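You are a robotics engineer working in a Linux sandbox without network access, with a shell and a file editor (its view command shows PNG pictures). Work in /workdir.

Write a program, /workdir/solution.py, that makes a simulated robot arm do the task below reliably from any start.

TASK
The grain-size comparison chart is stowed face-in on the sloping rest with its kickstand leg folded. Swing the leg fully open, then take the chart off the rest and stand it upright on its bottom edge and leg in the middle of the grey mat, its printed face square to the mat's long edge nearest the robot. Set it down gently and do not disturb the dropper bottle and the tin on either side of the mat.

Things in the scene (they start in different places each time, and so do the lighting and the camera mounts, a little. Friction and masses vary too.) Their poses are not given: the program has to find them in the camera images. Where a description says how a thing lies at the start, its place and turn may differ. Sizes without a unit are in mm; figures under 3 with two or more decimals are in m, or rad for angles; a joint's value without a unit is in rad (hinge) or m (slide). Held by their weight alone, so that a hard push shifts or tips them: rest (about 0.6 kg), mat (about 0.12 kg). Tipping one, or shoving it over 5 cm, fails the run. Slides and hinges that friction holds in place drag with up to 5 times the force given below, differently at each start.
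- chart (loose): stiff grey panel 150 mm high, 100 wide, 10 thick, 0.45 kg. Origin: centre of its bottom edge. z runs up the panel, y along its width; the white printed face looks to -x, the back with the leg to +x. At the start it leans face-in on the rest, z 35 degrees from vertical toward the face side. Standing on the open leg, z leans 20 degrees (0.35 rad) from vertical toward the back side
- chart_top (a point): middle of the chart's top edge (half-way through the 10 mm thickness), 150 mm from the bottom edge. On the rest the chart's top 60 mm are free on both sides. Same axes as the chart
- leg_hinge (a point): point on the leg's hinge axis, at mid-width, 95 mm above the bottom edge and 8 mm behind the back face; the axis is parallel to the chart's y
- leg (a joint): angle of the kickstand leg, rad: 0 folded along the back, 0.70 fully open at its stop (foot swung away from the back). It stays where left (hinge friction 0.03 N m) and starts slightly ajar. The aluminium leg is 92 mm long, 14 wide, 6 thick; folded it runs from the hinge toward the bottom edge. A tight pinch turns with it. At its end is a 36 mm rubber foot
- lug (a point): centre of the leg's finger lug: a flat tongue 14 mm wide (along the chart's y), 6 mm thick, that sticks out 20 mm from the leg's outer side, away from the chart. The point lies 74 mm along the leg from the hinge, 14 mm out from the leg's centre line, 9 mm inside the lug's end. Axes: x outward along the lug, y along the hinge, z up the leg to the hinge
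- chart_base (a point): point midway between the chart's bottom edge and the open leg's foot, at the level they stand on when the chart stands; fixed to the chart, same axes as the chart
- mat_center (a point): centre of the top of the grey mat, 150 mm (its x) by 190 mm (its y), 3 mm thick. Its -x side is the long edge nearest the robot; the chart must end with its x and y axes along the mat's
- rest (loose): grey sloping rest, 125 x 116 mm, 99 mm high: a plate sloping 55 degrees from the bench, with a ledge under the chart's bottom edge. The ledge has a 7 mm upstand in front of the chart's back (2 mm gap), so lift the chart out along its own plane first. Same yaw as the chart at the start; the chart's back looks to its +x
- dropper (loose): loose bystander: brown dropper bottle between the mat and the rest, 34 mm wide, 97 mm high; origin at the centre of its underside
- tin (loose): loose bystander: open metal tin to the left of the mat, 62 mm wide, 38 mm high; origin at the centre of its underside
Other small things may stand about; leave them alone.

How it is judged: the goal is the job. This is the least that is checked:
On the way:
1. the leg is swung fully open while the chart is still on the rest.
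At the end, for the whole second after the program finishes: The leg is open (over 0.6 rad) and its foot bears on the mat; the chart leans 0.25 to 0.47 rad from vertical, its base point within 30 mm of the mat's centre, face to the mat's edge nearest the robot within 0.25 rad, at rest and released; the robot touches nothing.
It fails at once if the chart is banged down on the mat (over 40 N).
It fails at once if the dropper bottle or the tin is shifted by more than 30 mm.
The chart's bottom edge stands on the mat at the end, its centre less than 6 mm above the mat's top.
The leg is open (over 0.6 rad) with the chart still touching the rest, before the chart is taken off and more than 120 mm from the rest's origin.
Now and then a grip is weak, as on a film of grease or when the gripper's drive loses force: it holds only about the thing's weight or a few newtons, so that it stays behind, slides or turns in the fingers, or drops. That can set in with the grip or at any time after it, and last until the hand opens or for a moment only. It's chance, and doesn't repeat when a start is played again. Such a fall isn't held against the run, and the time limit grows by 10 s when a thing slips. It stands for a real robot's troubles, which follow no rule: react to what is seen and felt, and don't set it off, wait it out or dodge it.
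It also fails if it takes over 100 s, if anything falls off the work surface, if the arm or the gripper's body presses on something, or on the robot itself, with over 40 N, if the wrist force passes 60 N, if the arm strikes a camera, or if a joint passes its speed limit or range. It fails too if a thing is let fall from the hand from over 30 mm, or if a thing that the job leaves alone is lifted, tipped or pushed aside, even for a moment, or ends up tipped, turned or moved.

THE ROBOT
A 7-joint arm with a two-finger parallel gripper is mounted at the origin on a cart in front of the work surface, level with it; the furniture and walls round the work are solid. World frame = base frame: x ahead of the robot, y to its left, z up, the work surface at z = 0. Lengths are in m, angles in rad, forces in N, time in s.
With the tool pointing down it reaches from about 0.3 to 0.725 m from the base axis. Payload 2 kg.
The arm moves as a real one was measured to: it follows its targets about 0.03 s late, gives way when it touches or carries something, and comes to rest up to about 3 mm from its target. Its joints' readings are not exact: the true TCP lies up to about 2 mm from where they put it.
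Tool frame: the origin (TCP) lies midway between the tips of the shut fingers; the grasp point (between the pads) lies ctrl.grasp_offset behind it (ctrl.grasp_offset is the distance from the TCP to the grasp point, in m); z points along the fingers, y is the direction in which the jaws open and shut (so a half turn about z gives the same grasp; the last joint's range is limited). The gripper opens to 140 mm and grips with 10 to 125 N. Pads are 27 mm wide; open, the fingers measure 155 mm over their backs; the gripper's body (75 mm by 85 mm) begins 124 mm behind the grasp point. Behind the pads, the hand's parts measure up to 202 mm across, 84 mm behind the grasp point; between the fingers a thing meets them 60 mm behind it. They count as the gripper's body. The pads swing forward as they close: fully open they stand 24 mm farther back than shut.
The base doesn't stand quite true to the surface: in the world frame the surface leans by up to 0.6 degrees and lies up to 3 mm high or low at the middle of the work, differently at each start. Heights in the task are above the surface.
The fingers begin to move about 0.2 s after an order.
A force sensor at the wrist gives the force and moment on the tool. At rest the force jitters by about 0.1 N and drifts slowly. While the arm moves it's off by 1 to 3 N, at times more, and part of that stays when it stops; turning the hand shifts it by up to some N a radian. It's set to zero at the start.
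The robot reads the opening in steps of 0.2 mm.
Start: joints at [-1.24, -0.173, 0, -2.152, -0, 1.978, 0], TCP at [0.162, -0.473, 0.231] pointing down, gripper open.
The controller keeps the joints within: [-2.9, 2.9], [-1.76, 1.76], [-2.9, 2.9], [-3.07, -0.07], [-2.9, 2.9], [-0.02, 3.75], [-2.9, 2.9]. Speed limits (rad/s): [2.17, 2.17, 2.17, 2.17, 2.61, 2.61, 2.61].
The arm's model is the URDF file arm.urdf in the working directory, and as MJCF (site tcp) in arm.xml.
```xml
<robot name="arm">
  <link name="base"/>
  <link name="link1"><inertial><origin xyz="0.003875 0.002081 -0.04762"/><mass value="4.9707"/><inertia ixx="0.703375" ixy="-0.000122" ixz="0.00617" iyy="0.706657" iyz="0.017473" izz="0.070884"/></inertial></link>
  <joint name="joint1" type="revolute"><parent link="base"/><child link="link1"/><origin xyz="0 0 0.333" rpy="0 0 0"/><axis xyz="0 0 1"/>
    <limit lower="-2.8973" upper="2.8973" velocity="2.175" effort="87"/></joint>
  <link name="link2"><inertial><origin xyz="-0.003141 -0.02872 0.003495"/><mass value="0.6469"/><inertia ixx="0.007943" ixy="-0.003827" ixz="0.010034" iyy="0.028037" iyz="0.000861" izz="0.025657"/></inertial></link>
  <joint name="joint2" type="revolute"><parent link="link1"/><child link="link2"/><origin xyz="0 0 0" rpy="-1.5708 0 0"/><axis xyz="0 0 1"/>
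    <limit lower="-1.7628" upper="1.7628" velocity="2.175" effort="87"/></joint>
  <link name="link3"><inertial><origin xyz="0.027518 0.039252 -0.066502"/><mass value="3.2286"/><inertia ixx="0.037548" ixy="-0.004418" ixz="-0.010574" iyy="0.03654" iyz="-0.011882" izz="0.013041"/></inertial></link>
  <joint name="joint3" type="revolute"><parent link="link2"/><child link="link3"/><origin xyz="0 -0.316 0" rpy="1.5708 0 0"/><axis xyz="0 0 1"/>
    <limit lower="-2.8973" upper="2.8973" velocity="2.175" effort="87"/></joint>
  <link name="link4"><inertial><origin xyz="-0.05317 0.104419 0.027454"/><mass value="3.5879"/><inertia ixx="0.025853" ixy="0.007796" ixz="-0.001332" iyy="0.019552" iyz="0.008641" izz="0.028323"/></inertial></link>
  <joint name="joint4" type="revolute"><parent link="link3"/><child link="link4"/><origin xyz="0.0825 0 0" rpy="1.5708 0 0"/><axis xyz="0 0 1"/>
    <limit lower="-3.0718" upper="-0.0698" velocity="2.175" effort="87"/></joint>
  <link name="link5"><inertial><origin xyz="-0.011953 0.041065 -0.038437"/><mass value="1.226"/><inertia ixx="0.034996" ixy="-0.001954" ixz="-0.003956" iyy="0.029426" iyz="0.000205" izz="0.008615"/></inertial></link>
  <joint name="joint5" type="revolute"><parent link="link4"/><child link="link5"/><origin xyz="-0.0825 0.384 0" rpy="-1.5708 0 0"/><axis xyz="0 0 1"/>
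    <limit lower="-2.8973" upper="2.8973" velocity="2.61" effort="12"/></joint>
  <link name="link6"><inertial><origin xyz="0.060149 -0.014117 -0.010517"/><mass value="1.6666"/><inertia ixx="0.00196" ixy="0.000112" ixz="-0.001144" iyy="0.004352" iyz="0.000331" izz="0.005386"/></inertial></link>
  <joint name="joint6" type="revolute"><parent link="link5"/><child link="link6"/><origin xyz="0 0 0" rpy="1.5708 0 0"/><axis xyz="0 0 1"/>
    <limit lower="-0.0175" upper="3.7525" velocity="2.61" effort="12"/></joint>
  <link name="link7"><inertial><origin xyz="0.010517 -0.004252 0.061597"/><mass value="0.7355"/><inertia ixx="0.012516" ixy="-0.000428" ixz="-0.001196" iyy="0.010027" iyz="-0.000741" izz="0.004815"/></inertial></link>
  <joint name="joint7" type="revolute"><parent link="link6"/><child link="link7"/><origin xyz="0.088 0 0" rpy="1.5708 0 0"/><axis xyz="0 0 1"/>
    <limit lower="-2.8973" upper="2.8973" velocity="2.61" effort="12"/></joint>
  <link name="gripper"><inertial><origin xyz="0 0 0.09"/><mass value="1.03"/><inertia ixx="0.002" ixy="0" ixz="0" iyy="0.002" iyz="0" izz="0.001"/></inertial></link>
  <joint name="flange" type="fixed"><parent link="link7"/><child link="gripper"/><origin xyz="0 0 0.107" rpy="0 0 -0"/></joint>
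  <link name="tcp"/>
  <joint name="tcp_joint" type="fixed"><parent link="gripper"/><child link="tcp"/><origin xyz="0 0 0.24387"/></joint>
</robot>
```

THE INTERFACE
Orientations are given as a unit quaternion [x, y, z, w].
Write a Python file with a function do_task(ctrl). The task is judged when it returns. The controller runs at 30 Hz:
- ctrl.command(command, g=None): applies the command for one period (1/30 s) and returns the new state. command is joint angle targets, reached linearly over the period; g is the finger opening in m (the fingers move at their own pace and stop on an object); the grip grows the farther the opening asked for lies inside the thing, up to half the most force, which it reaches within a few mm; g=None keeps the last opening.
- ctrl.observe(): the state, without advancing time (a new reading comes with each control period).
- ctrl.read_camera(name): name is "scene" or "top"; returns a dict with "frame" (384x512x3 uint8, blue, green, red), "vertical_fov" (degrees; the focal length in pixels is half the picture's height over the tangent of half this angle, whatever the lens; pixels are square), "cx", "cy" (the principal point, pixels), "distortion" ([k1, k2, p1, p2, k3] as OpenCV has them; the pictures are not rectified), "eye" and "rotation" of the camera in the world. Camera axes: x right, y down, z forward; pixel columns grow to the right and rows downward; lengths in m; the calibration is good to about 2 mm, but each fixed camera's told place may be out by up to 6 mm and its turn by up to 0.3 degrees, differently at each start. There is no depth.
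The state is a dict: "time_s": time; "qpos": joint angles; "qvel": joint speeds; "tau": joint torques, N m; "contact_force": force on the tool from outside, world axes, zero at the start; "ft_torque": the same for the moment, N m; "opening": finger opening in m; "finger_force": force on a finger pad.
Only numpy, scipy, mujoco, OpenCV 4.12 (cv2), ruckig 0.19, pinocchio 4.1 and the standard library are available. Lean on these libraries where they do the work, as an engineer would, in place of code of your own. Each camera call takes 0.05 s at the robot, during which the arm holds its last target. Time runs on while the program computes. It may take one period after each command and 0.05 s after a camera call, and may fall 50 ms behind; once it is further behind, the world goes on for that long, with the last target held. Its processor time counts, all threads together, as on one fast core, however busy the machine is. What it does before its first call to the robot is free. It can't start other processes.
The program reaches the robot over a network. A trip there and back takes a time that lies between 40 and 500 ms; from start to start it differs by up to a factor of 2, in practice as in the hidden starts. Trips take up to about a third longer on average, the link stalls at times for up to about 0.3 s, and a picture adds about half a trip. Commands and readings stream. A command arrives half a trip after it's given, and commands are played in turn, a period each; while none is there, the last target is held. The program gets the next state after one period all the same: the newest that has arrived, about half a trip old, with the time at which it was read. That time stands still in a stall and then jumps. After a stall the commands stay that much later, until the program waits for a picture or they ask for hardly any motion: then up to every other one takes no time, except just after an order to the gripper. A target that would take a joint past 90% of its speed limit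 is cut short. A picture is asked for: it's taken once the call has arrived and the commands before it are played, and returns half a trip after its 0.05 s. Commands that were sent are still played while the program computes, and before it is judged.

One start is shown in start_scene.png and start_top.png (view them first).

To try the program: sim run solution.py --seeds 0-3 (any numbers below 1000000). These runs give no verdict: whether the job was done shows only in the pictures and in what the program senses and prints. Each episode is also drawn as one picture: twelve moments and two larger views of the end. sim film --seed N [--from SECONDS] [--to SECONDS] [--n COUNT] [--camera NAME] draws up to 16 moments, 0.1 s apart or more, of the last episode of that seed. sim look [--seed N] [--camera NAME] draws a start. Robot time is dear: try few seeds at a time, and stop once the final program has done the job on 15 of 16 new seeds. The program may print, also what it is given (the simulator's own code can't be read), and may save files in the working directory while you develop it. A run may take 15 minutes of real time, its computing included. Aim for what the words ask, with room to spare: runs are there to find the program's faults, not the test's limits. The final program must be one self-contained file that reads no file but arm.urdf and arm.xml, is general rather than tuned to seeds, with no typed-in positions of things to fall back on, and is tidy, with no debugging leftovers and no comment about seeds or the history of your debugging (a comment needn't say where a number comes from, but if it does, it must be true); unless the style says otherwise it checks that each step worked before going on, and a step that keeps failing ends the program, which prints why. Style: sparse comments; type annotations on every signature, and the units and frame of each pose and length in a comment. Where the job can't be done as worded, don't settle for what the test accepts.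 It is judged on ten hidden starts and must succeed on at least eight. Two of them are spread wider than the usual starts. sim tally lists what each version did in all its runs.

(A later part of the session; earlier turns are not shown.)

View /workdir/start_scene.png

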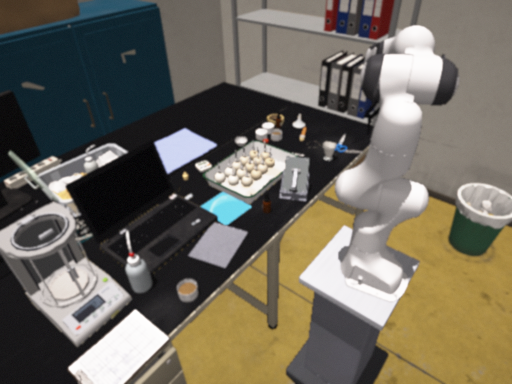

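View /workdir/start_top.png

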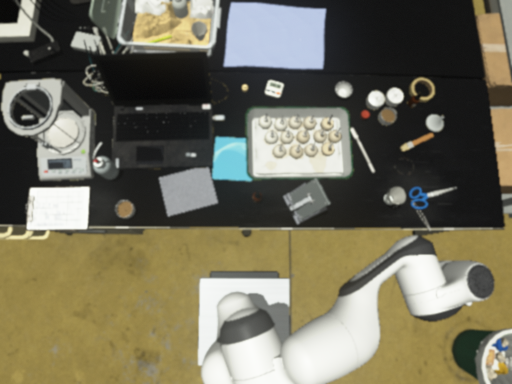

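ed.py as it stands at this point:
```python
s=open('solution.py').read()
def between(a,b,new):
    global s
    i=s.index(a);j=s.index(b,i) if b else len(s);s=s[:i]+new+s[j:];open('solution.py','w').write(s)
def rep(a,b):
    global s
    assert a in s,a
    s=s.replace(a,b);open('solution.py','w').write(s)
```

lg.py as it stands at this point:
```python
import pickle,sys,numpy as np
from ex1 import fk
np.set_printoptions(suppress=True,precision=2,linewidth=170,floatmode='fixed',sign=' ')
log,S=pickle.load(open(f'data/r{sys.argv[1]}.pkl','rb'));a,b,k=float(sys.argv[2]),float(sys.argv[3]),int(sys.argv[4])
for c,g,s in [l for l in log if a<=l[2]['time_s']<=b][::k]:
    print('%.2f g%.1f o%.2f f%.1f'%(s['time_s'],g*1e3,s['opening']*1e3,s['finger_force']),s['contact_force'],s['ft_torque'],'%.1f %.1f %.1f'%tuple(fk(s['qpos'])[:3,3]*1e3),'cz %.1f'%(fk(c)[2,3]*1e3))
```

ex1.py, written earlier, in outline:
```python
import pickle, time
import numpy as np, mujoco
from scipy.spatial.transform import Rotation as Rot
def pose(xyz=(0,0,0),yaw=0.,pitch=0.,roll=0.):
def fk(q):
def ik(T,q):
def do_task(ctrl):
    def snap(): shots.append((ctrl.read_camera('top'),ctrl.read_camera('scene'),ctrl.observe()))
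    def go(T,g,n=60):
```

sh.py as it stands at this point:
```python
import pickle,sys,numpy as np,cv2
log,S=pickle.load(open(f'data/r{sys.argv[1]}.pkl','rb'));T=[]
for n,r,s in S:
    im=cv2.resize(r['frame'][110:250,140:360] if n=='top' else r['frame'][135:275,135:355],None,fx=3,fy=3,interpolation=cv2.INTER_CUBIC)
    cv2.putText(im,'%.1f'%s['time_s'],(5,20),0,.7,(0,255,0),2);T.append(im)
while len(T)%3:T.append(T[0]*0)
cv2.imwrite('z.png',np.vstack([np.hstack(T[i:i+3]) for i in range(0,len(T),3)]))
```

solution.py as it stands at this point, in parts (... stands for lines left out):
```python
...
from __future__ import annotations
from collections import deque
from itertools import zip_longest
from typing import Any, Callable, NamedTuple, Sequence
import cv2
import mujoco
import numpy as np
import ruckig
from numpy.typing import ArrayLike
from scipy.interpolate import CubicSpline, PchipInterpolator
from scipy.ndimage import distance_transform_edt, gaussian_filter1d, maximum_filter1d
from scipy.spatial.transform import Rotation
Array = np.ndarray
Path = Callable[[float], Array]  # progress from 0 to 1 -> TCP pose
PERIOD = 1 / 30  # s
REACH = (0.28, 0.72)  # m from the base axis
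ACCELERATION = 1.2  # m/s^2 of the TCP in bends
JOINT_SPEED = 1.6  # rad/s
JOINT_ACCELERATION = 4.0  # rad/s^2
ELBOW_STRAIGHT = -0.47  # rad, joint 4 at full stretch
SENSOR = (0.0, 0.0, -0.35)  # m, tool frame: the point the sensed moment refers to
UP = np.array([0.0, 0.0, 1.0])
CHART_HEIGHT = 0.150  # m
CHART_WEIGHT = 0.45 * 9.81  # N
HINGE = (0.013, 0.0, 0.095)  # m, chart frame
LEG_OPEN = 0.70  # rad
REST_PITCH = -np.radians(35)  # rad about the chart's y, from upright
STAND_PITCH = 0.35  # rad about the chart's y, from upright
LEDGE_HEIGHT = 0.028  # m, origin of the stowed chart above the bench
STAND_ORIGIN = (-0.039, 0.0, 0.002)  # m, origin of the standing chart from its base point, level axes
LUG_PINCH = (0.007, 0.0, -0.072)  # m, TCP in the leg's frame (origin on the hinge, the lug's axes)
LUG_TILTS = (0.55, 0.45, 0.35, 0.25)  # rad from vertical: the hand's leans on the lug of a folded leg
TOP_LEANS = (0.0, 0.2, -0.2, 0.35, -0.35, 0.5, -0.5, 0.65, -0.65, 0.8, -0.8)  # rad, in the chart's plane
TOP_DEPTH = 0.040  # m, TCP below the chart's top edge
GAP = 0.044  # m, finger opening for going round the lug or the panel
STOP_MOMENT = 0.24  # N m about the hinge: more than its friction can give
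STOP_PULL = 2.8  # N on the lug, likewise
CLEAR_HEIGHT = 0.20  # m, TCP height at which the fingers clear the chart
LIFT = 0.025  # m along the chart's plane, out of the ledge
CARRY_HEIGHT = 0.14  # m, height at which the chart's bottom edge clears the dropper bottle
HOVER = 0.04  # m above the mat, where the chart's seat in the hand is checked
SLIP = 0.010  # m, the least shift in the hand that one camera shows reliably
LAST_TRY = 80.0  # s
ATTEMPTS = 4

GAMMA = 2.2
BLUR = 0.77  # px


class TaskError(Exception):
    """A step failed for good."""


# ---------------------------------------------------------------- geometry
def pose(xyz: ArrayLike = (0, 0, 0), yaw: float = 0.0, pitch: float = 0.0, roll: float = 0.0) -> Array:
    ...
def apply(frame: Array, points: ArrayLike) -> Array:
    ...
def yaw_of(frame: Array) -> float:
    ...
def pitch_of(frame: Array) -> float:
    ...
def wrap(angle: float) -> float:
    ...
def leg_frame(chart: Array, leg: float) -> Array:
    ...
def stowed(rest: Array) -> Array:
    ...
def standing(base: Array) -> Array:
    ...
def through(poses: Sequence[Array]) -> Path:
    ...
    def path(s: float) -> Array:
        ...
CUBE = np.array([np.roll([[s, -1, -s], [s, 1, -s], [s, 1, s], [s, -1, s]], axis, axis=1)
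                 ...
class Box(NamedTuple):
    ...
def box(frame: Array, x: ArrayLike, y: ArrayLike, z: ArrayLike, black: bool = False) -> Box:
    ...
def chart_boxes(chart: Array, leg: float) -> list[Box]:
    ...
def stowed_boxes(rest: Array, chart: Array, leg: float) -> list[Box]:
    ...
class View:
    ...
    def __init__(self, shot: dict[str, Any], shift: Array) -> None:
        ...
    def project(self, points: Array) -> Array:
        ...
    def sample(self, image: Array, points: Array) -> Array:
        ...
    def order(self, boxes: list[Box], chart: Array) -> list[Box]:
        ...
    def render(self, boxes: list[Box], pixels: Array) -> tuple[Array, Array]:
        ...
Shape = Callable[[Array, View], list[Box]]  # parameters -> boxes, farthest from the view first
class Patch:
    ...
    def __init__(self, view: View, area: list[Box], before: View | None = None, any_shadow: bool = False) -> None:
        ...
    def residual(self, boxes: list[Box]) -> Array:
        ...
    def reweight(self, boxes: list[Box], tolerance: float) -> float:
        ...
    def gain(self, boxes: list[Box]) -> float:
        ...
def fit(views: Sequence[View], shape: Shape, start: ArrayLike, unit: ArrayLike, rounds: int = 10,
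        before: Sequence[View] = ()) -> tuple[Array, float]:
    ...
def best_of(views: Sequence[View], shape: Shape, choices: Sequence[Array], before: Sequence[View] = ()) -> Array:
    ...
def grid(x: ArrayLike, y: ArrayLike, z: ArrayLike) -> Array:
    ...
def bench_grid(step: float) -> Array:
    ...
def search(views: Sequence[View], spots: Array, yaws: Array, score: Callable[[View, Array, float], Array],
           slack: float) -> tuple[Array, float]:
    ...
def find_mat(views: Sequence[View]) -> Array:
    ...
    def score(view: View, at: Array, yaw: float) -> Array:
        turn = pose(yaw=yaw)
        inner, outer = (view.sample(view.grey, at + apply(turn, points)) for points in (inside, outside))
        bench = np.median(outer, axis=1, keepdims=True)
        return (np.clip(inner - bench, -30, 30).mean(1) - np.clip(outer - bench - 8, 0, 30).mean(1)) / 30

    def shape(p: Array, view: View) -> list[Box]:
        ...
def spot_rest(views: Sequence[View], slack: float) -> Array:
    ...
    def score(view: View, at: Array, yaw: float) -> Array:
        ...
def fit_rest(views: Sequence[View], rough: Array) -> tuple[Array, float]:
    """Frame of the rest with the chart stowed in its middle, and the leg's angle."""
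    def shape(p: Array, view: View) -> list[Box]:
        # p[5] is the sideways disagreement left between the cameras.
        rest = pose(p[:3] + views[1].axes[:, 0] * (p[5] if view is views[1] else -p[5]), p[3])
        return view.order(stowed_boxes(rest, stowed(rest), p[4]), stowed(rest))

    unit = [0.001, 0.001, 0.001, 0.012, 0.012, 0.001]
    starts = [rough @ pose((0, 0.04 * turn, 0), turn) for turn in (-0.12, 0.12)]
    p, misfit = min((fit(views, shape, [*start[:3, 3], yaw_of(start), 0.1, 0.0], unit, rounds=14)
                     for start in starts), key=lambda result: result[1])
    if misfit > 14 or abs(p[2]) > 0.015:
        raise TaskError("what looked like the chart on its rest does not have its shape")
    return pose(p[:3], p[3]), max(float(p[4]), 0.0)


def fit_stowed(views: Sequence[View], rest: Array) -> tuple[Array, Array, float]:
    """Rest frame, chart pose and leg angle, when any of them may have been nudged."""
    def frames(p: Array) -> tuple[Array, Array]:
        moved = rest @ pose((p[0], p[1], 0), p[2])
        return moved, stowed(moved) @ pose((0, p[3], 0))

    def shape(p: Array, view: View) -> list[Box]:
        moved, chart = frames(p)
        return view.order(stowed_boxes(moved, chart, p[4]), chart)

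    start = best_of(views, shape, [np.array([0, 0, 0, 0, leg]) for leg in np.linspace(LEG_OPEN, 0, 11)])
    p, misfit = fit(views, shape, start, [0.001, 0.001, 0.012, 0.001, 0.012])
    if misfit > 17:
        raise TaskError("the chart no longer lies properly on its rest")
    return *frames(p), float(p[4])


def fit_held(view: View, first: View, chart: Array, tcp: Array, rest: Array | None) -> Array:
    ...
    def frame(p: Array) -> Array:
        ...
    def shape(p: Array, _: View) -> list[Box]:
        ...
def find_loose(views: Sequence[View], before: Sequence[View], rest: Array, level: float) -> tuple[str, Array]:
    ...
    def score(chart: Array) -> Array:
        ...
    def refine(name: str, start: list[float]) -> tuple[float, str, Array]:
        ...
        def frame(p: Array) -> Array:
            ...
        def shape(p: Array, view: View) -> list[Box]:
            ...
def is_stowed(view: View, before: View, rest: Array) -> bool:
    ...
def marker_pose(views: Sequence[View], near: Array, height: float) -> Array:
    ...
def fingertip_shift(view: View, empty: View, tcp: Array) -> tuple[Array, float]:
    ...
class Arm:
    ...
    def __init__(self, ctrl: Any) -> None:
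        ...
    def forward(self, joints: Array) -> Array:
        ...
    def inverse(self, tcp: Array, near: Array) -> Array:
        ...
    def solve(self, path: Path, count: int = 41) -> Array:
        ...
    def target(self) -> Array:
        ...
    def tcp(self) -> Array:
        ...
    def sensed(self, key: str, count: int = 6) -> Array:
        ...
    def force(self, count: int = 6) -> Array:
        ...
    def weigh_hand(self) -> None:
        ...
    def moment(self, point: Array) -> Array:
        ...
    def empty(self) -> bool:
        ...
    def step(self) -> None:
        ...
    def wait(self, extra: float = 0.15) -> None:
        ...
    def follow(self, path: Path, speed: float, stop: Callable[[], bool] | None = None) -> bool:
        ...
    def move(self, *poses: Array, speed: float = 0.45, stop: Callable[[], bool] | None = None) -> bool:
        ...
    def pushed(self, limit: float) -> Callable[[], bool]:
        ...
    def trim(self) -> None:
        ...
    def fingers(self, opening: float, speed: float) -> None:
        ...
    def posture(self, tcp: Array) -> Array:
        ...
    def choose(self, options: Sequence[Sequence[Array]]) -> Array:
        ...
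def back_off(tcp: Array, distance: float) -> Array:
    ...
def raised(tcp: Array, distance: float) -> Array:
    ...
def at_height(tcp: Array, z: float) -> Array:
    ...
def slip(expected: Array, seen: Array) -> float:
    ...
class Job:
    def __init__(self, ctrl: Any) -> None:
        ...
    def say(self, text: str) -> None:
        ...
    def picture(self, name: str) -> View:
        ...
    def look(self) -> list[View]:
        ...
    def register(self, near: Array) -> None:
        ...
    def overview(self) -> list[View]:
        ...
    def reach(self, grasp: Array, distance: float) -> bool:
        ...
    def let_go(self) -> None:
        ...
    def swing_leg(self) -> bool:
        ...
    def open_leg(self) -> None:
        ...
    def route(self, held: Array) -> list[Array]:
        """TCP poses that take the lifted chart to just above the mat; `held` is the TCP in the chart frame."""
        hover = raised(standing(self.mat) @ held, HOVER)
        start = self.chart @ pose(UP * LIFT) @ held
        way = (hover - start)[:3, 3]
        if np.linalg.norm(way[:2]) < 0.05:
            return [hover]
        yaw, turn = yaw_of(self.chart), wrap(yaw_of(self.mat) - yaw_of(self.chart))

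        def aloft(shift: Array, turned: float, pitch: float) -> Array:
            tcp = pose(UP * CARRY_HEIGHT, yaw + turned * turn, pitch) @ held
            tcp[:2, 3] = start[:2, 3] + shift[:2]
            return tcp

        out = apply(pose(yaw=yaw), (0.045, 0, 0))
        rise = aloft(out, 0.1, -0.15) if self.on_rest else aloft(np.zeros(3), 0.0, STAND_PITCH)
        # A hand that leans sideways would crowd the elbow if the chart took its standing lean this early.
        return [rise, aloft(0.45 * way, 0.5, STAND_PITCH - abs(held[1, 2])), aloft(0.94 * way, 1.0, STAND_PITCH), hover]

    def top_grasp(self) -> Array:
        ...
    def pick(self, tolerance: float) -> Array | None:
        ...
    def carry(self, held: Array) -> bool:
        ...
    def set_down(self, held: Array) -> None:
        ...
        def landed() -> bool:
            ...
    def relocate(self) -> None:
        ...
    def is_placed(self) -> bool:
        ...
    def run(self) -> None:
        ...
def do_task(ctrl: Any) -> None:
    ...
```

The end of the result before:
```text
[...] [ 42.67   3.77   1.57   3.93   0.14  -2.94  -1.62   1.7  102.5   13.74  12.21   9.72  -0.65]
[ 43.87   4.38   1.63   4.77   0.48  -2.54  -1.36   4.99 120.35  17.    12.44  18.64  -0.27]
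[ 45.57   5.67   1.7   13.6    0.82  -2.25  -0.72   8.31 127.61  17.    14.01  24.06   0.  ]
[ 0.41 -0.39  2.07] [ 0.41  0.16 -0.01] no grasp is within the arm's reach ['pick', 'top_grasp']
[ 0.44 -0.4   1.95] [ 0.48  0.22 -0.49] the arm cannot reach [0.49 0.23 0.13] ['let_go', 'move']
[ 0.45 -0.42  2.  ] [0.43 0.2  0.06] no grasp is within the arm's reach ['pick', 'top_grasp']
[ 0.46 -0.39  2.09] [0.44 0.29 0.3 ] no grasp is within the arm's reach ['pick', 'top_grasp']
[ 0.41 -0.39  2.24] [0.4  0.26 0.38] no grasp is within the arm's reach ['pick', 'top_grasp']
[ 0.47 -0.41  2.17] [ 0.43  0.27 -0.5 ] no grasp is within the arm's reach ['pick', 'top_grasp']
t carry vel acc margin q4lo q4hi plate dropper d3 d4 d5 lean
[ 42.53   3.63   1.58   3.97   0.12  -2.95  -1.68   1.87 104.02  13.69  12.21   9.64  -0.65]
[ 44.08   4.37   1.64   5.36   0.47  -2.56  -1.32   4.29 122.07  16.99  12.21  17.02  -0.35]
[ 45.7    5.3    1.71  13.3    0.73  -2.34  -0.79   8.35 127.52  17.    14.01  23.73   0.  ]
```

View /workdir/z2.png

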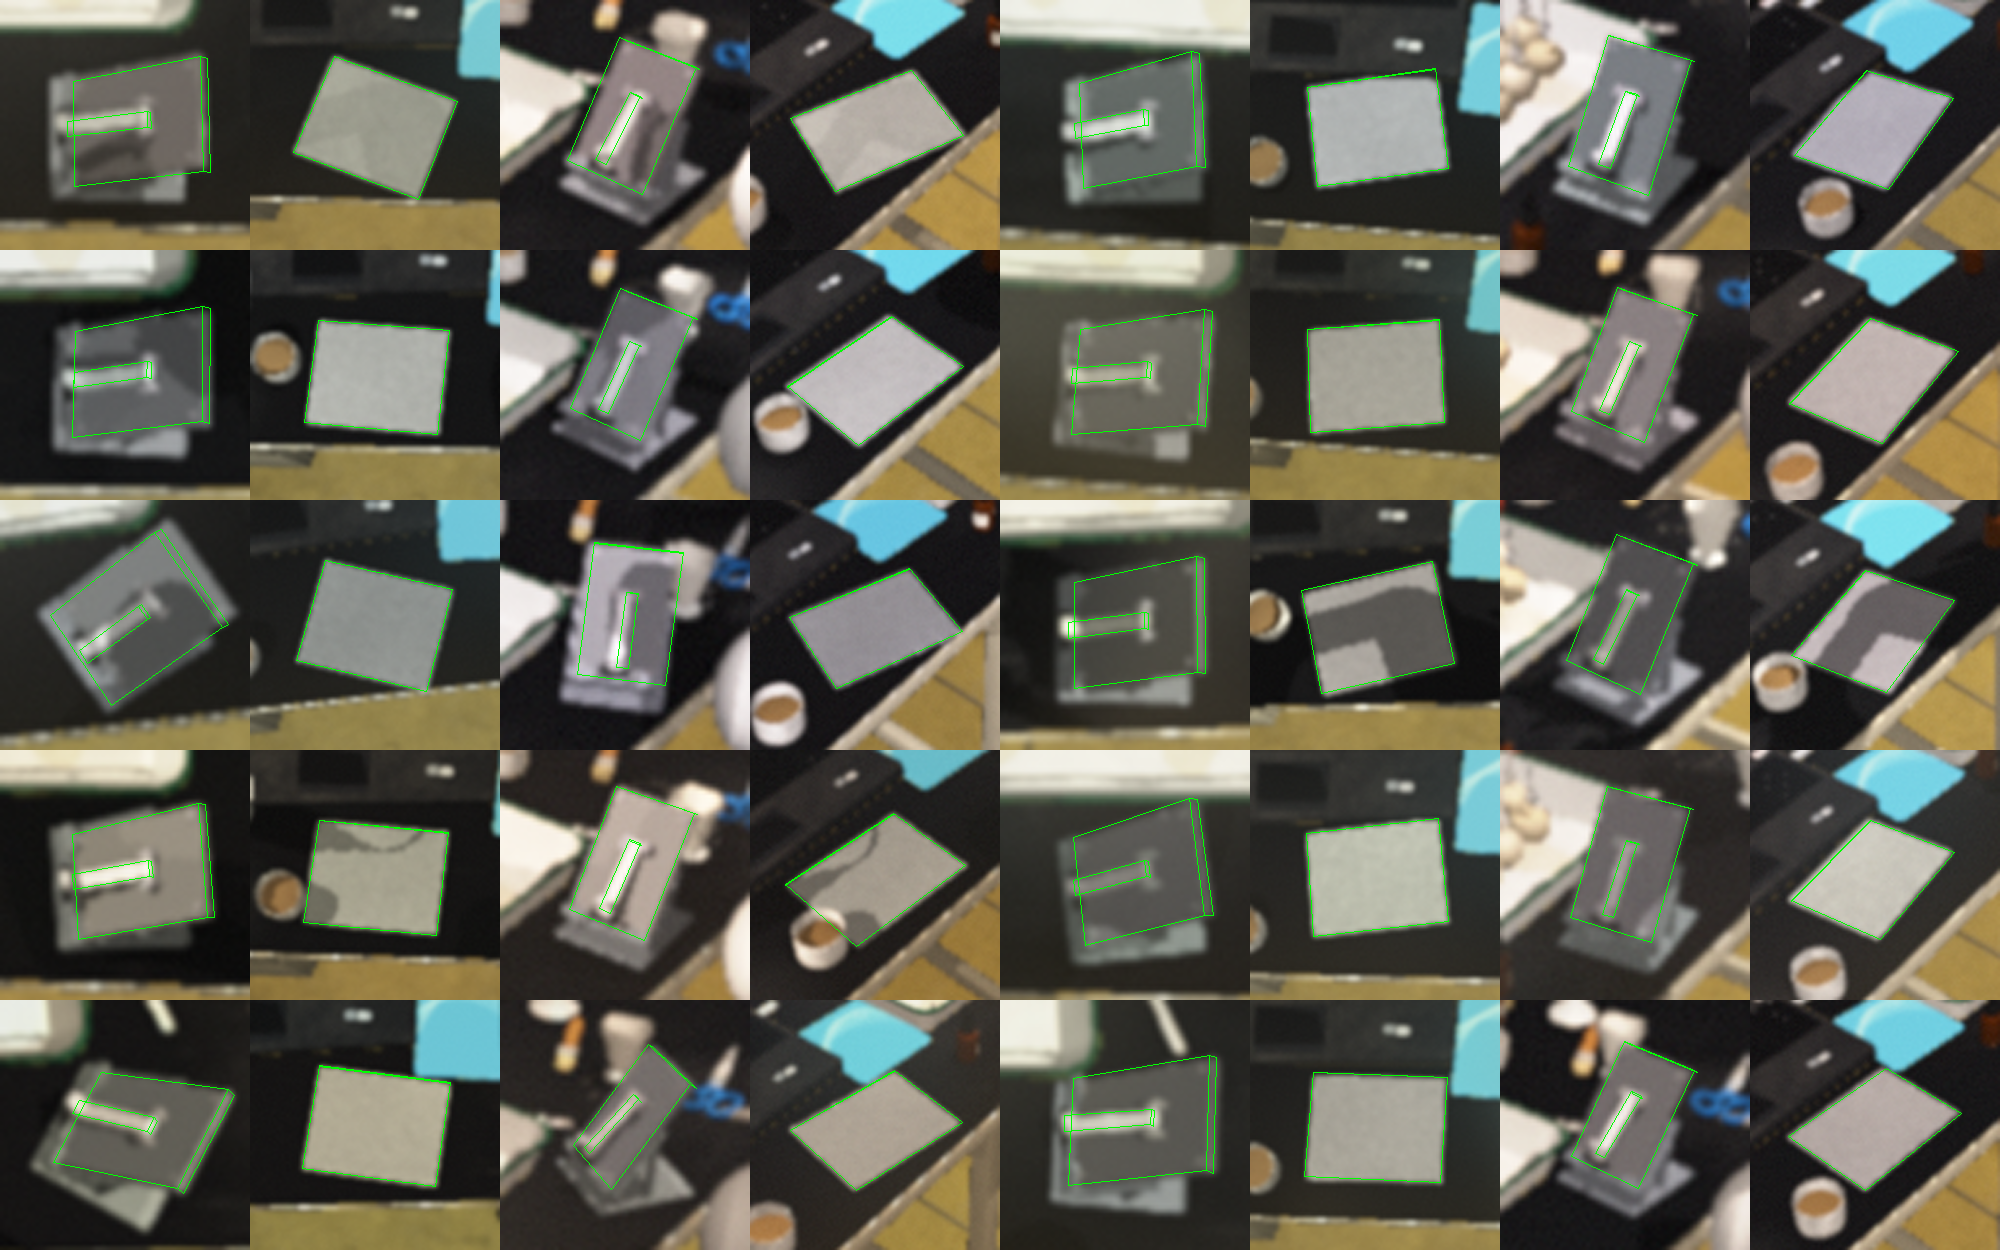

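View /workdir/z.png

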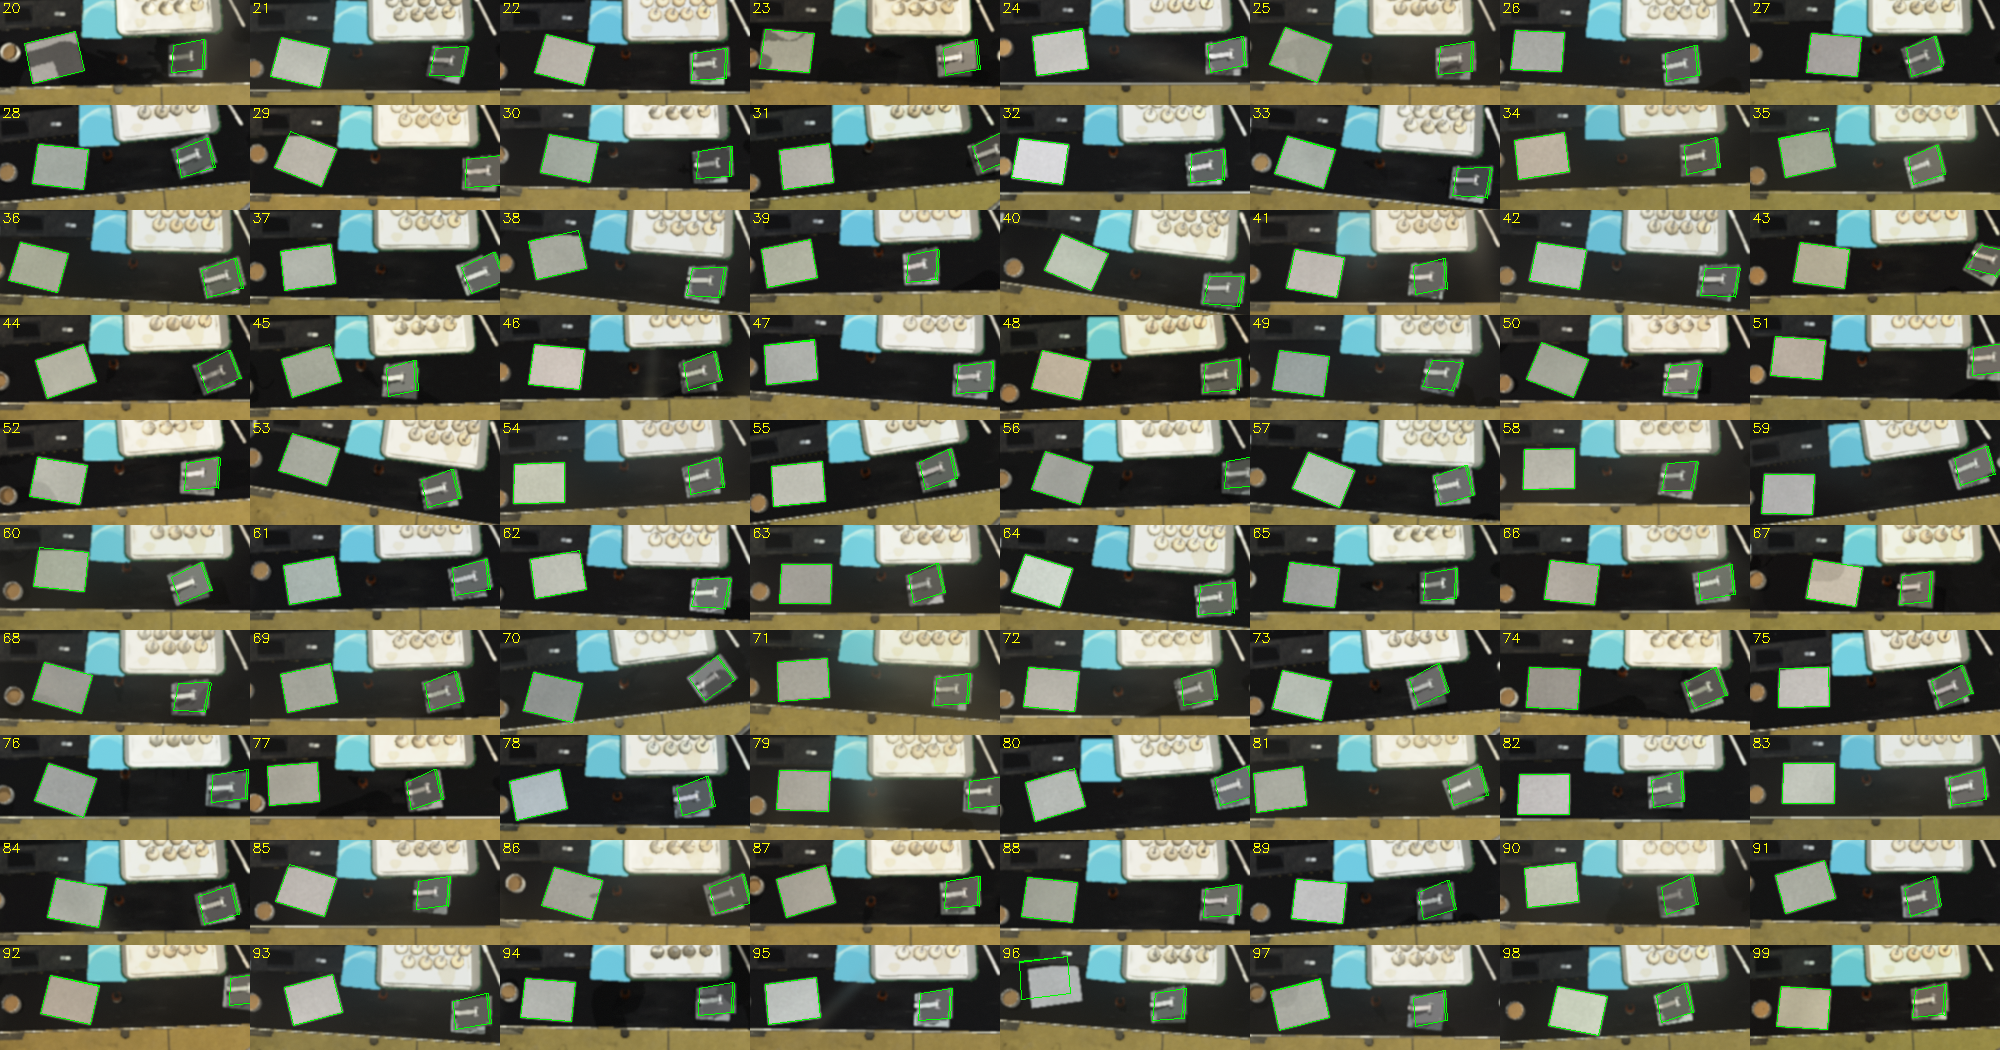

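```bash
cd /workdir; python3 - <<'E'
from ed import *
rep('(np.clip(inner - bench, -30, 30).mean(1) - np.clip(outer - bench - 8, 0, 30).mean(1)) / 30','(np.clip(inner - bench, -55, 55).mean(1) - np.clip(outer - bench - 8, 0, 55).mean(1)) / 55')
rep('misfit > 14 or abs(p[2]) > 0.015','misfit > MAX_MISFIT or abs(p[2]) > 0.02')
rep('misfit > 17','misfit > MAX_MISFIT')
rep('BLUR = 0.77  # px','BLUR = 0.77  # px\nMAX_MISFIT = 21.0  # grey levels, with room for hard shadows')
rep('''        return [rise, aloft(0.45 * way, 0.5, STAND_PITCH - abs(held[1, 2])), aloft(0.94 * way, 1.0, STAND_PITCH), hover]''','''        midway = aloft(0.45 * way, 0.5, STAND_PITCH - abs(held[1, 2]))
        return [rise, midway, aloft(0.94 * way, 1.0, STAND_PITCH), hover]''')
E
cat solution.py wrap.py > dev.py; sim run dev.py --seeds 70,43,31,20,25,45
```

```text
seed 70: ran (63.08 s, 3.43 s of it while the program computed)
  peaks (forces smoothed over 0.04 s; joint_speed as a share of its limit): {'wrist_N': 7.42, 'joint_speed': 0.75}
  printed:
      4.8 s: the fingertips were not seen clearly
      7.5 s: the fingertips were not seen clearly
     17.2 s: the lug is not pinched
     22.1 s: the leg is seen at -0.05 rad; its stop was not felt
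     36.8 s: the leg is seen at 0.70 rad; its stop was felt
       inhand [ 0.  -2.4 -4.5] -0.029
       inhand [ 0.   1.6 -0.6] -0.002
     61.0 s: the chart stands 3 mm from the mat's centre, turned by 0.00 rad and leaning 0.34 rad
    Done: the chart stands on the mat.
    /workdir/data/r58425.pkl
seed 43: ran (45.63 s, 2.33 s of it while the program computed)
  peaks (forces smoothed over 0.04 s; joint_speed as a share of its limit): {'wrist_N': 11.06, 'joint_speed': 0.77}
  printed:
     20.9 s: the leg is seen at 0.73 rad; its stop was felt
       inhand [-0.   5.   2.2] 0.023
       inhand [0.  6.1 3.8] -0.015
     43.7 s: the chart stands 6 mm from the mat's centre, turned by 0.02 rad and leaning 0.34 rad
    Done: the chart stands on the mat.
    /workdir/data/r74144.pkl
seed 31: ran (51.55 s, 2.47 s of it while the program computed)
  peaks (forces smoothed over 0.04 s; joint_speed as a share of its limit): {'wrist_N': 8.77, 'joint_speed': 0.74}
  printed:
     24.4 s: the leg is seen at 0.74 rad; its stop was not felt
       inhand [ 0.  -2.4 -0.2] 0.003
       inhand [ 0.  -3.3 -4.8] -0.03
     49.6 s: the chart stands 2 mm from the mat's centre, turned by 0.02 rad and leaning 0.34 rad
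    Done: the chart stands on the mat.
    /workdir/data/r50245.pkl
seed 20: ran (46.84 s, 3.13 s of it while the program computed)
  peaks (forces smoothed over 0.04 s; joint_speed as a share of its limit): {'wrist_N': 15.29, 'joint_speed': 0.69}
  printed:
     22.0 s: the leg is seen at 0.70 rad; its stop was felt
       inhand [ 0.  -1.1 -2.3] 0.005
       inhand [ 0.  -0.4 -2.2] 0.013
     44.9 s: the chart stands 5 mm from the mat's centre, turned by 0.03 rad and leaning 0.30 rad
    Done: the chart stands on the mat.
    /workdir/data/r61140.pkl
seed 25: ran (50.41 s, 3.23 s of it while the program computed)
  peaks (forces smoothed over 0.04 s; joint_speed as a share of its limit): {'wrist_N': 9.36, 'joint_speed': 0.7}
  printed:
     23.5 s: the leg is seen at 0.73 rad; its stop was felt
       inhand [ 0.  -1.3  0.3] 0.016
       inhand [0.  2.9 0.3] 0.008
     48.4 s: the chart stands 3 mm from the mat's centre, turned by 0.02 rad and leaning 0.33 rad
    Done: the chart stands on the mat.
    /workdir/data/r07704.pkl
seed 45: ran (44.35 s, 2.54 s of it while the program computed)
  peaks (forces smoothed over 0.04 s; joint_speed as a share of its limit): {'wrist_N': 9.12, 'joint_speed': 0.65}
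  printed:
     20.3 s: the leg is seen at 0.73 rad; its stop was felt
       inhand [-0.  -0.2 -1.5] 0.007
       inhand [-0.   0.6 -2. ] -0.026
     42.4 s: the chart stands 1 mm from the mat's centre, turned by 0.02 rad and leaning 0.36 rad
    Done: the chart stands on the mat.
    /workdir/data/r18661.pkl
seed 20 drawn, picture: /workdir/pics/film_48_20.png
seed 25 drawn, picture: /workdir/pics/film_48_25.png
seed 31 drawn, picture: /workdir/pics/film_48_31.png
seed 43 drawn, picture: /workdir/pics/film_48_43.png
seed 45 drawn, picture: /workdir/pics/film_48_45.png
seed 70 drawn, picture: /workdir/pics/film_48_70.png
6 run
```

```bash
cd /workdir; python3 lg.py 58425 16.2 18.2 4; python3 - <<'E'
import pickle,numpy as np,glob
from solution import *
from ex1 import fk
for r in '58425 74144 50245 61140 07704 18661'.split():
    log,S=pickle.load(open(f'data/r{r}.pkl','rb'));s=max((l[2] for l in log),key=lambda s:np.linalg.norm(s['contact_force']));print(r,s['time_s'],s['contact_force'].round(1))
    V=[View(s[1],np.zeros(2)) for s in S]
    for j in ((2,4,6) if r=='58425' else (2,)): print([fingertip_shift(V[j+k],V[k],fk(S[j+1][2]['qpos'])) for k in (0,1)])
E
python3 lg.py 61140 36 40.5 5; python3 sh.py 58425
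```

View /workdir/z.png

```text
16.20 g20.5 o40.50 f0.0 [ 0.17 -0.06 -0.41] [ 0.45  0.24  0.00] 392.6 -293.5 75.5 cz 76.3
16.34 g15.2 o35.10 f0.0 [ 0.04 -0.26 -0.06] [ 0.43  0.24  0.02] 392.6 -293.5 75.5 cz 76.3
16.49 g10.0 o29.02 f0.0 [ 0.13  0.06  0.30] [ 0.42  0.25  0.01] 392.6 -293.5 75.5 cz 76.3
16.55 g10.0 o27.22 f0.0 [ 0.17 -0.19  0.00] [ 0.44  0.23  0.01] 392.6 -293.5 75.5 cz 76.3
16.72 g10.0 o20.70 f0.0 [-0.06 -0.18 -0.06] [ 0.43  0.24  0.01] 392.6 -293.5 75.5 cz 76.3
16.88 g10.0 o14.18 f0.0 [ 0.36 -0.24 -0.28] [ 0.43  0.24  0.01] 392.7 -293.5 75.5 cz 76.3
17.00 g10.0 o10.12 f0.0 [ 0.18 -0.11 -0.08] [ 0.44  0.23  0.01] 392.7 -293.4 75.5 cz 76.3
17.16 g10.0 o9.90 f0.0 [ 0.27  0.03 -0.38] [ 0.44  0.23  0.01] 392.6 -293.5 75.5 cz 76.3
17.27 g13.2 o9.90 f0.0 [-0.06  0.02 -0.14] [ 0.45  0.25 -0.00] 392.7 -293.4 75.5 cz 76.3
17.42 g19.7 o9.90 f0.0 [ 0.07  0.10 -0.19] [ 0.43  0.25 -0.01] 392.6 -293.4 75.5 cz 76.3
17.55 g26.2 o9.90 f0.0 [ 0.23  0.01 -0.34] [ 0.44  0.23 -0.01] 392.6 -293.5 75.5 cz 76.3
17.65 g32.7 o9.90 f0.0 [ 0.13  0.04 -0.32] [ 0.44  0.23 -0.01] 392.6 -293.5 75.5 cz 76.3
17.82 g39.1 o17.77 f0.0 [ 0.11  0.29 -0.06] [ 0.45  0.24  0.00] 392.6 -293.5 75.5 cz 76.3
17.93 g44.0 o23.62 f0.0 [ 0.29 -0.02 -0.00] [ 0.43  0.25  0.01] 392.7 -293.4 75.5 cz 76.3
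18.07 g44.0 o29.93 f0.0 [ 0.12 -0.15  0.03] [ 0.43  0.26 -0.01] 392.6 -293.5 75.5 cz 76.3
18.18 g44.0 o35.33 f0.0 [ 0.28 -0.02 -0.03] [ 0.43  0.25  0.02] 392.6 -293.5 75.5 cz 76.3
58425 2.6 [-8.8 -4.4  0.5]
[(array([-0.875,  0.   ]), 0.9945971369743347), (array([-1.,  1.]), 0.8700886964797974)]
[(array([-0.875, -0.125]), 0.9926901459693909), (array([-1.375,  0.875]), 0.8705942034721375)]
[(array([-0.875, -0.125]), 0.9915603995323181), (array([-1.25 ,  0.875]), 0.8832881450653076)]
74144 42.275 [ 7.5  9.8 -2.4]
[(array([-0.375, -0.25 ]), 0.9920729994773865), (array([-0.625,  0.375]), 0.9681782722473145)]
50245 33.2833 [ 0.6 -1.2 -9.5]
[(array([-0.125, -2.375]), 0.992469072341919), (array([-0.25, -0.5 ]), 0.989393413066864)]
61140 30.55 [ -2.7 -11.7 -11.6]
[(array([2.625, 0.125]), 0.9972960352897644), (array([ 1.375, -1.   ]), 0.9961724877357483)]
07704 35.1667 [ -0.3   0.5 -10.6]
[(array([1.125, 1.5  ]), 0.9957211017608643), (array([3.25 , 1.125]), 0.9400939345359802)]
18661 28.475 [ -1.2  -0.7 -11.6]
[(array([ 1.875, -2.375]), 0.994708776473999), (array([-1.25 ,  0.625]), 0.9964199662208557)]
36.02 g0.0 o8.10 f61.2 [-0.17  0.30 -6.14] [ 0.33 -1.50  0.00] 438.3 229.0 121.0 cz 121.7
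36.20 g0.0 o8.10 f61.2 [ 0.17  0.01 -5.89] [ 0.33 -1.50  0.01] 438.3 229.0 120.1 cz 120.7
36.30 g0.0 o8.10 f61.2 [ 0.51  0.54 -5.95] [ 0.34 -1.49  0.01] 438.3 229.0 119.4 cz 119.7
36.53 g0.0 o8.10 f61.2 [ 0.32 -0.35 -6.06] [ 0.32 -1.49  0.03] 438.3 229.1 118.0 cz 118.7
36.69 g0.0 o8.10 f61.2 [-0.23 -0.07 -5.97] [ 0.31 -1.48  0.00] 438.3 229.0 117.1 cz 117.7
36.80 g0.0 o8.10 f61.2 [ 0.20 -0.09 -5.92] [ 0.32 -1.50  0.02] 438.3 229.0 116.4 cz 116.7
37.03 g0.0 o8.10 f61.2 [ 0.18  0.20 -5.85] [ 0.34 -1.50 -0.00] 438.3 229.0 115.0 cz 115.7
37.14 g0.0 o8.10 f61.2 [ 0.27  0.16 -5.71] [ 0.33 -1.50  0.01] 438.3 229.0 114.4 cz 114.7
37.37 g0.0 o8.10 f61.2 [ 0.35 -0.03 -5.97] [ 0.32 -1.50  0.01] 438.3 229.0 113.0 cz 113.7
37.51 g0.0 o8.10 f61.2 [ 0.12  0.15 -6.07] [ 0.34 -1.49 -0.01] 438.3 229.0 112.2 cz 112.7
37.69 g0.0 o8.10 f61.2 [ 0.55  0.24 -5.85] [ 0.33 -1.49  0.01] 438.4 229.0 111.1 cz 111.7
37.88 g0.0 o8.10 f61.5 [-0.27  0.21 -4.45] [ 0.22 -1.30  0.00] 438.3 229.1 110.2 cz 110.7
37.98 g0.0 o8.10 f61.5 [-0.29  0.26 -3.90] [ 0.26 -1.29  0.01] 438.3 229.1 110.2 cz 109.7
38.20 g0.0 o8.10 f61.7 [-0.40  0.43 -1.75] [ 0.19 -1.05  0.00] 438.2 229.1 110.1 cz 109.1
38.37 g0.0 o8.10 f61.9 [-0.24  0.05 -0.29] [ 0.14 -0.85  0.01] 438.1 229.1 110.0 cz 109.1
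38.53 g0.0 o8.10 f62.0 [-0.38  0.28  0.73] [ 0.08 -0.73  0.01] 438.1 229.1 110.0 cz 109.1
38.66 g0.0 o8.10 f62.0 [-0.43  0.15  0.97] [ 0.09 -0.72  0.02] 438.1 229.1 110.0 cz 109.1
38.84 g1.6 o8.10 f62.0 [-0.56  0.26  1.11] [ 0.08 -0.72  0.00] 438.1 229.1 110.0 cz 109.1
39.01 g9.8 o8.10 f62.0 [-0.38  0.15  0.91] [ 0.07 -0.72  0.01] 438.1 229.1 110.0 cz 109.1
39.20 g17.9 o8.10 f62.0 [-0.34  0.21  1.00] [ 0.07 -0.73  0.02] 438.1 229.1 110.0 cz 109.1
39.36 g26.1 o8.10 f62.0 [-0.46  0.27  1.04] [ 0.08 -0.72  0.01] 438.1 229.1 110.0 cz 109.1
39.53 g34.2 o13.72 f0.0 [ 0.01  0.15  0.29] [ 0.17 -0.73  0.02] 437.8 229.2 109.3 cz 109.1
39.69 g42.4 o20.93 f0.0 [-0.52  0.16 -0.00] [ 0.16 -0.71  0.00] 437.9 229.2 109.2 cz 109.1
39.78 g44.0 o25.65 f0.0 [-0.26  0.56  0.16] [ 0.16 -0.72 -0.00] 437.9 229.2 109.2 cz 109.1
40.02 g44.0 o37.12 f0.0 [-0.21  0.38  0.07] [ 0.18 -0.73  0.01] 437.9 229.2 109.2 cz 109.1
40.20 g44.0 o43.65 f0.0 [-0.38  0.28  0.11] [ 0.17 -0.73  0.01] 437.9 229.2 109.2 cz 109.1
40.38 g44.0 o44.10 f0.0 [-0.31  0.38 -0.05] [ 0.15 -0.73  0.00] 437.9 229.2 109.2 cz 109.1
40.48 g44.0 o44.10 f0.0 [-0.24  0.43  0.08] [ 0.15 -0.72  0.00] 437.9 229.3 109.2 cz 113.7
```

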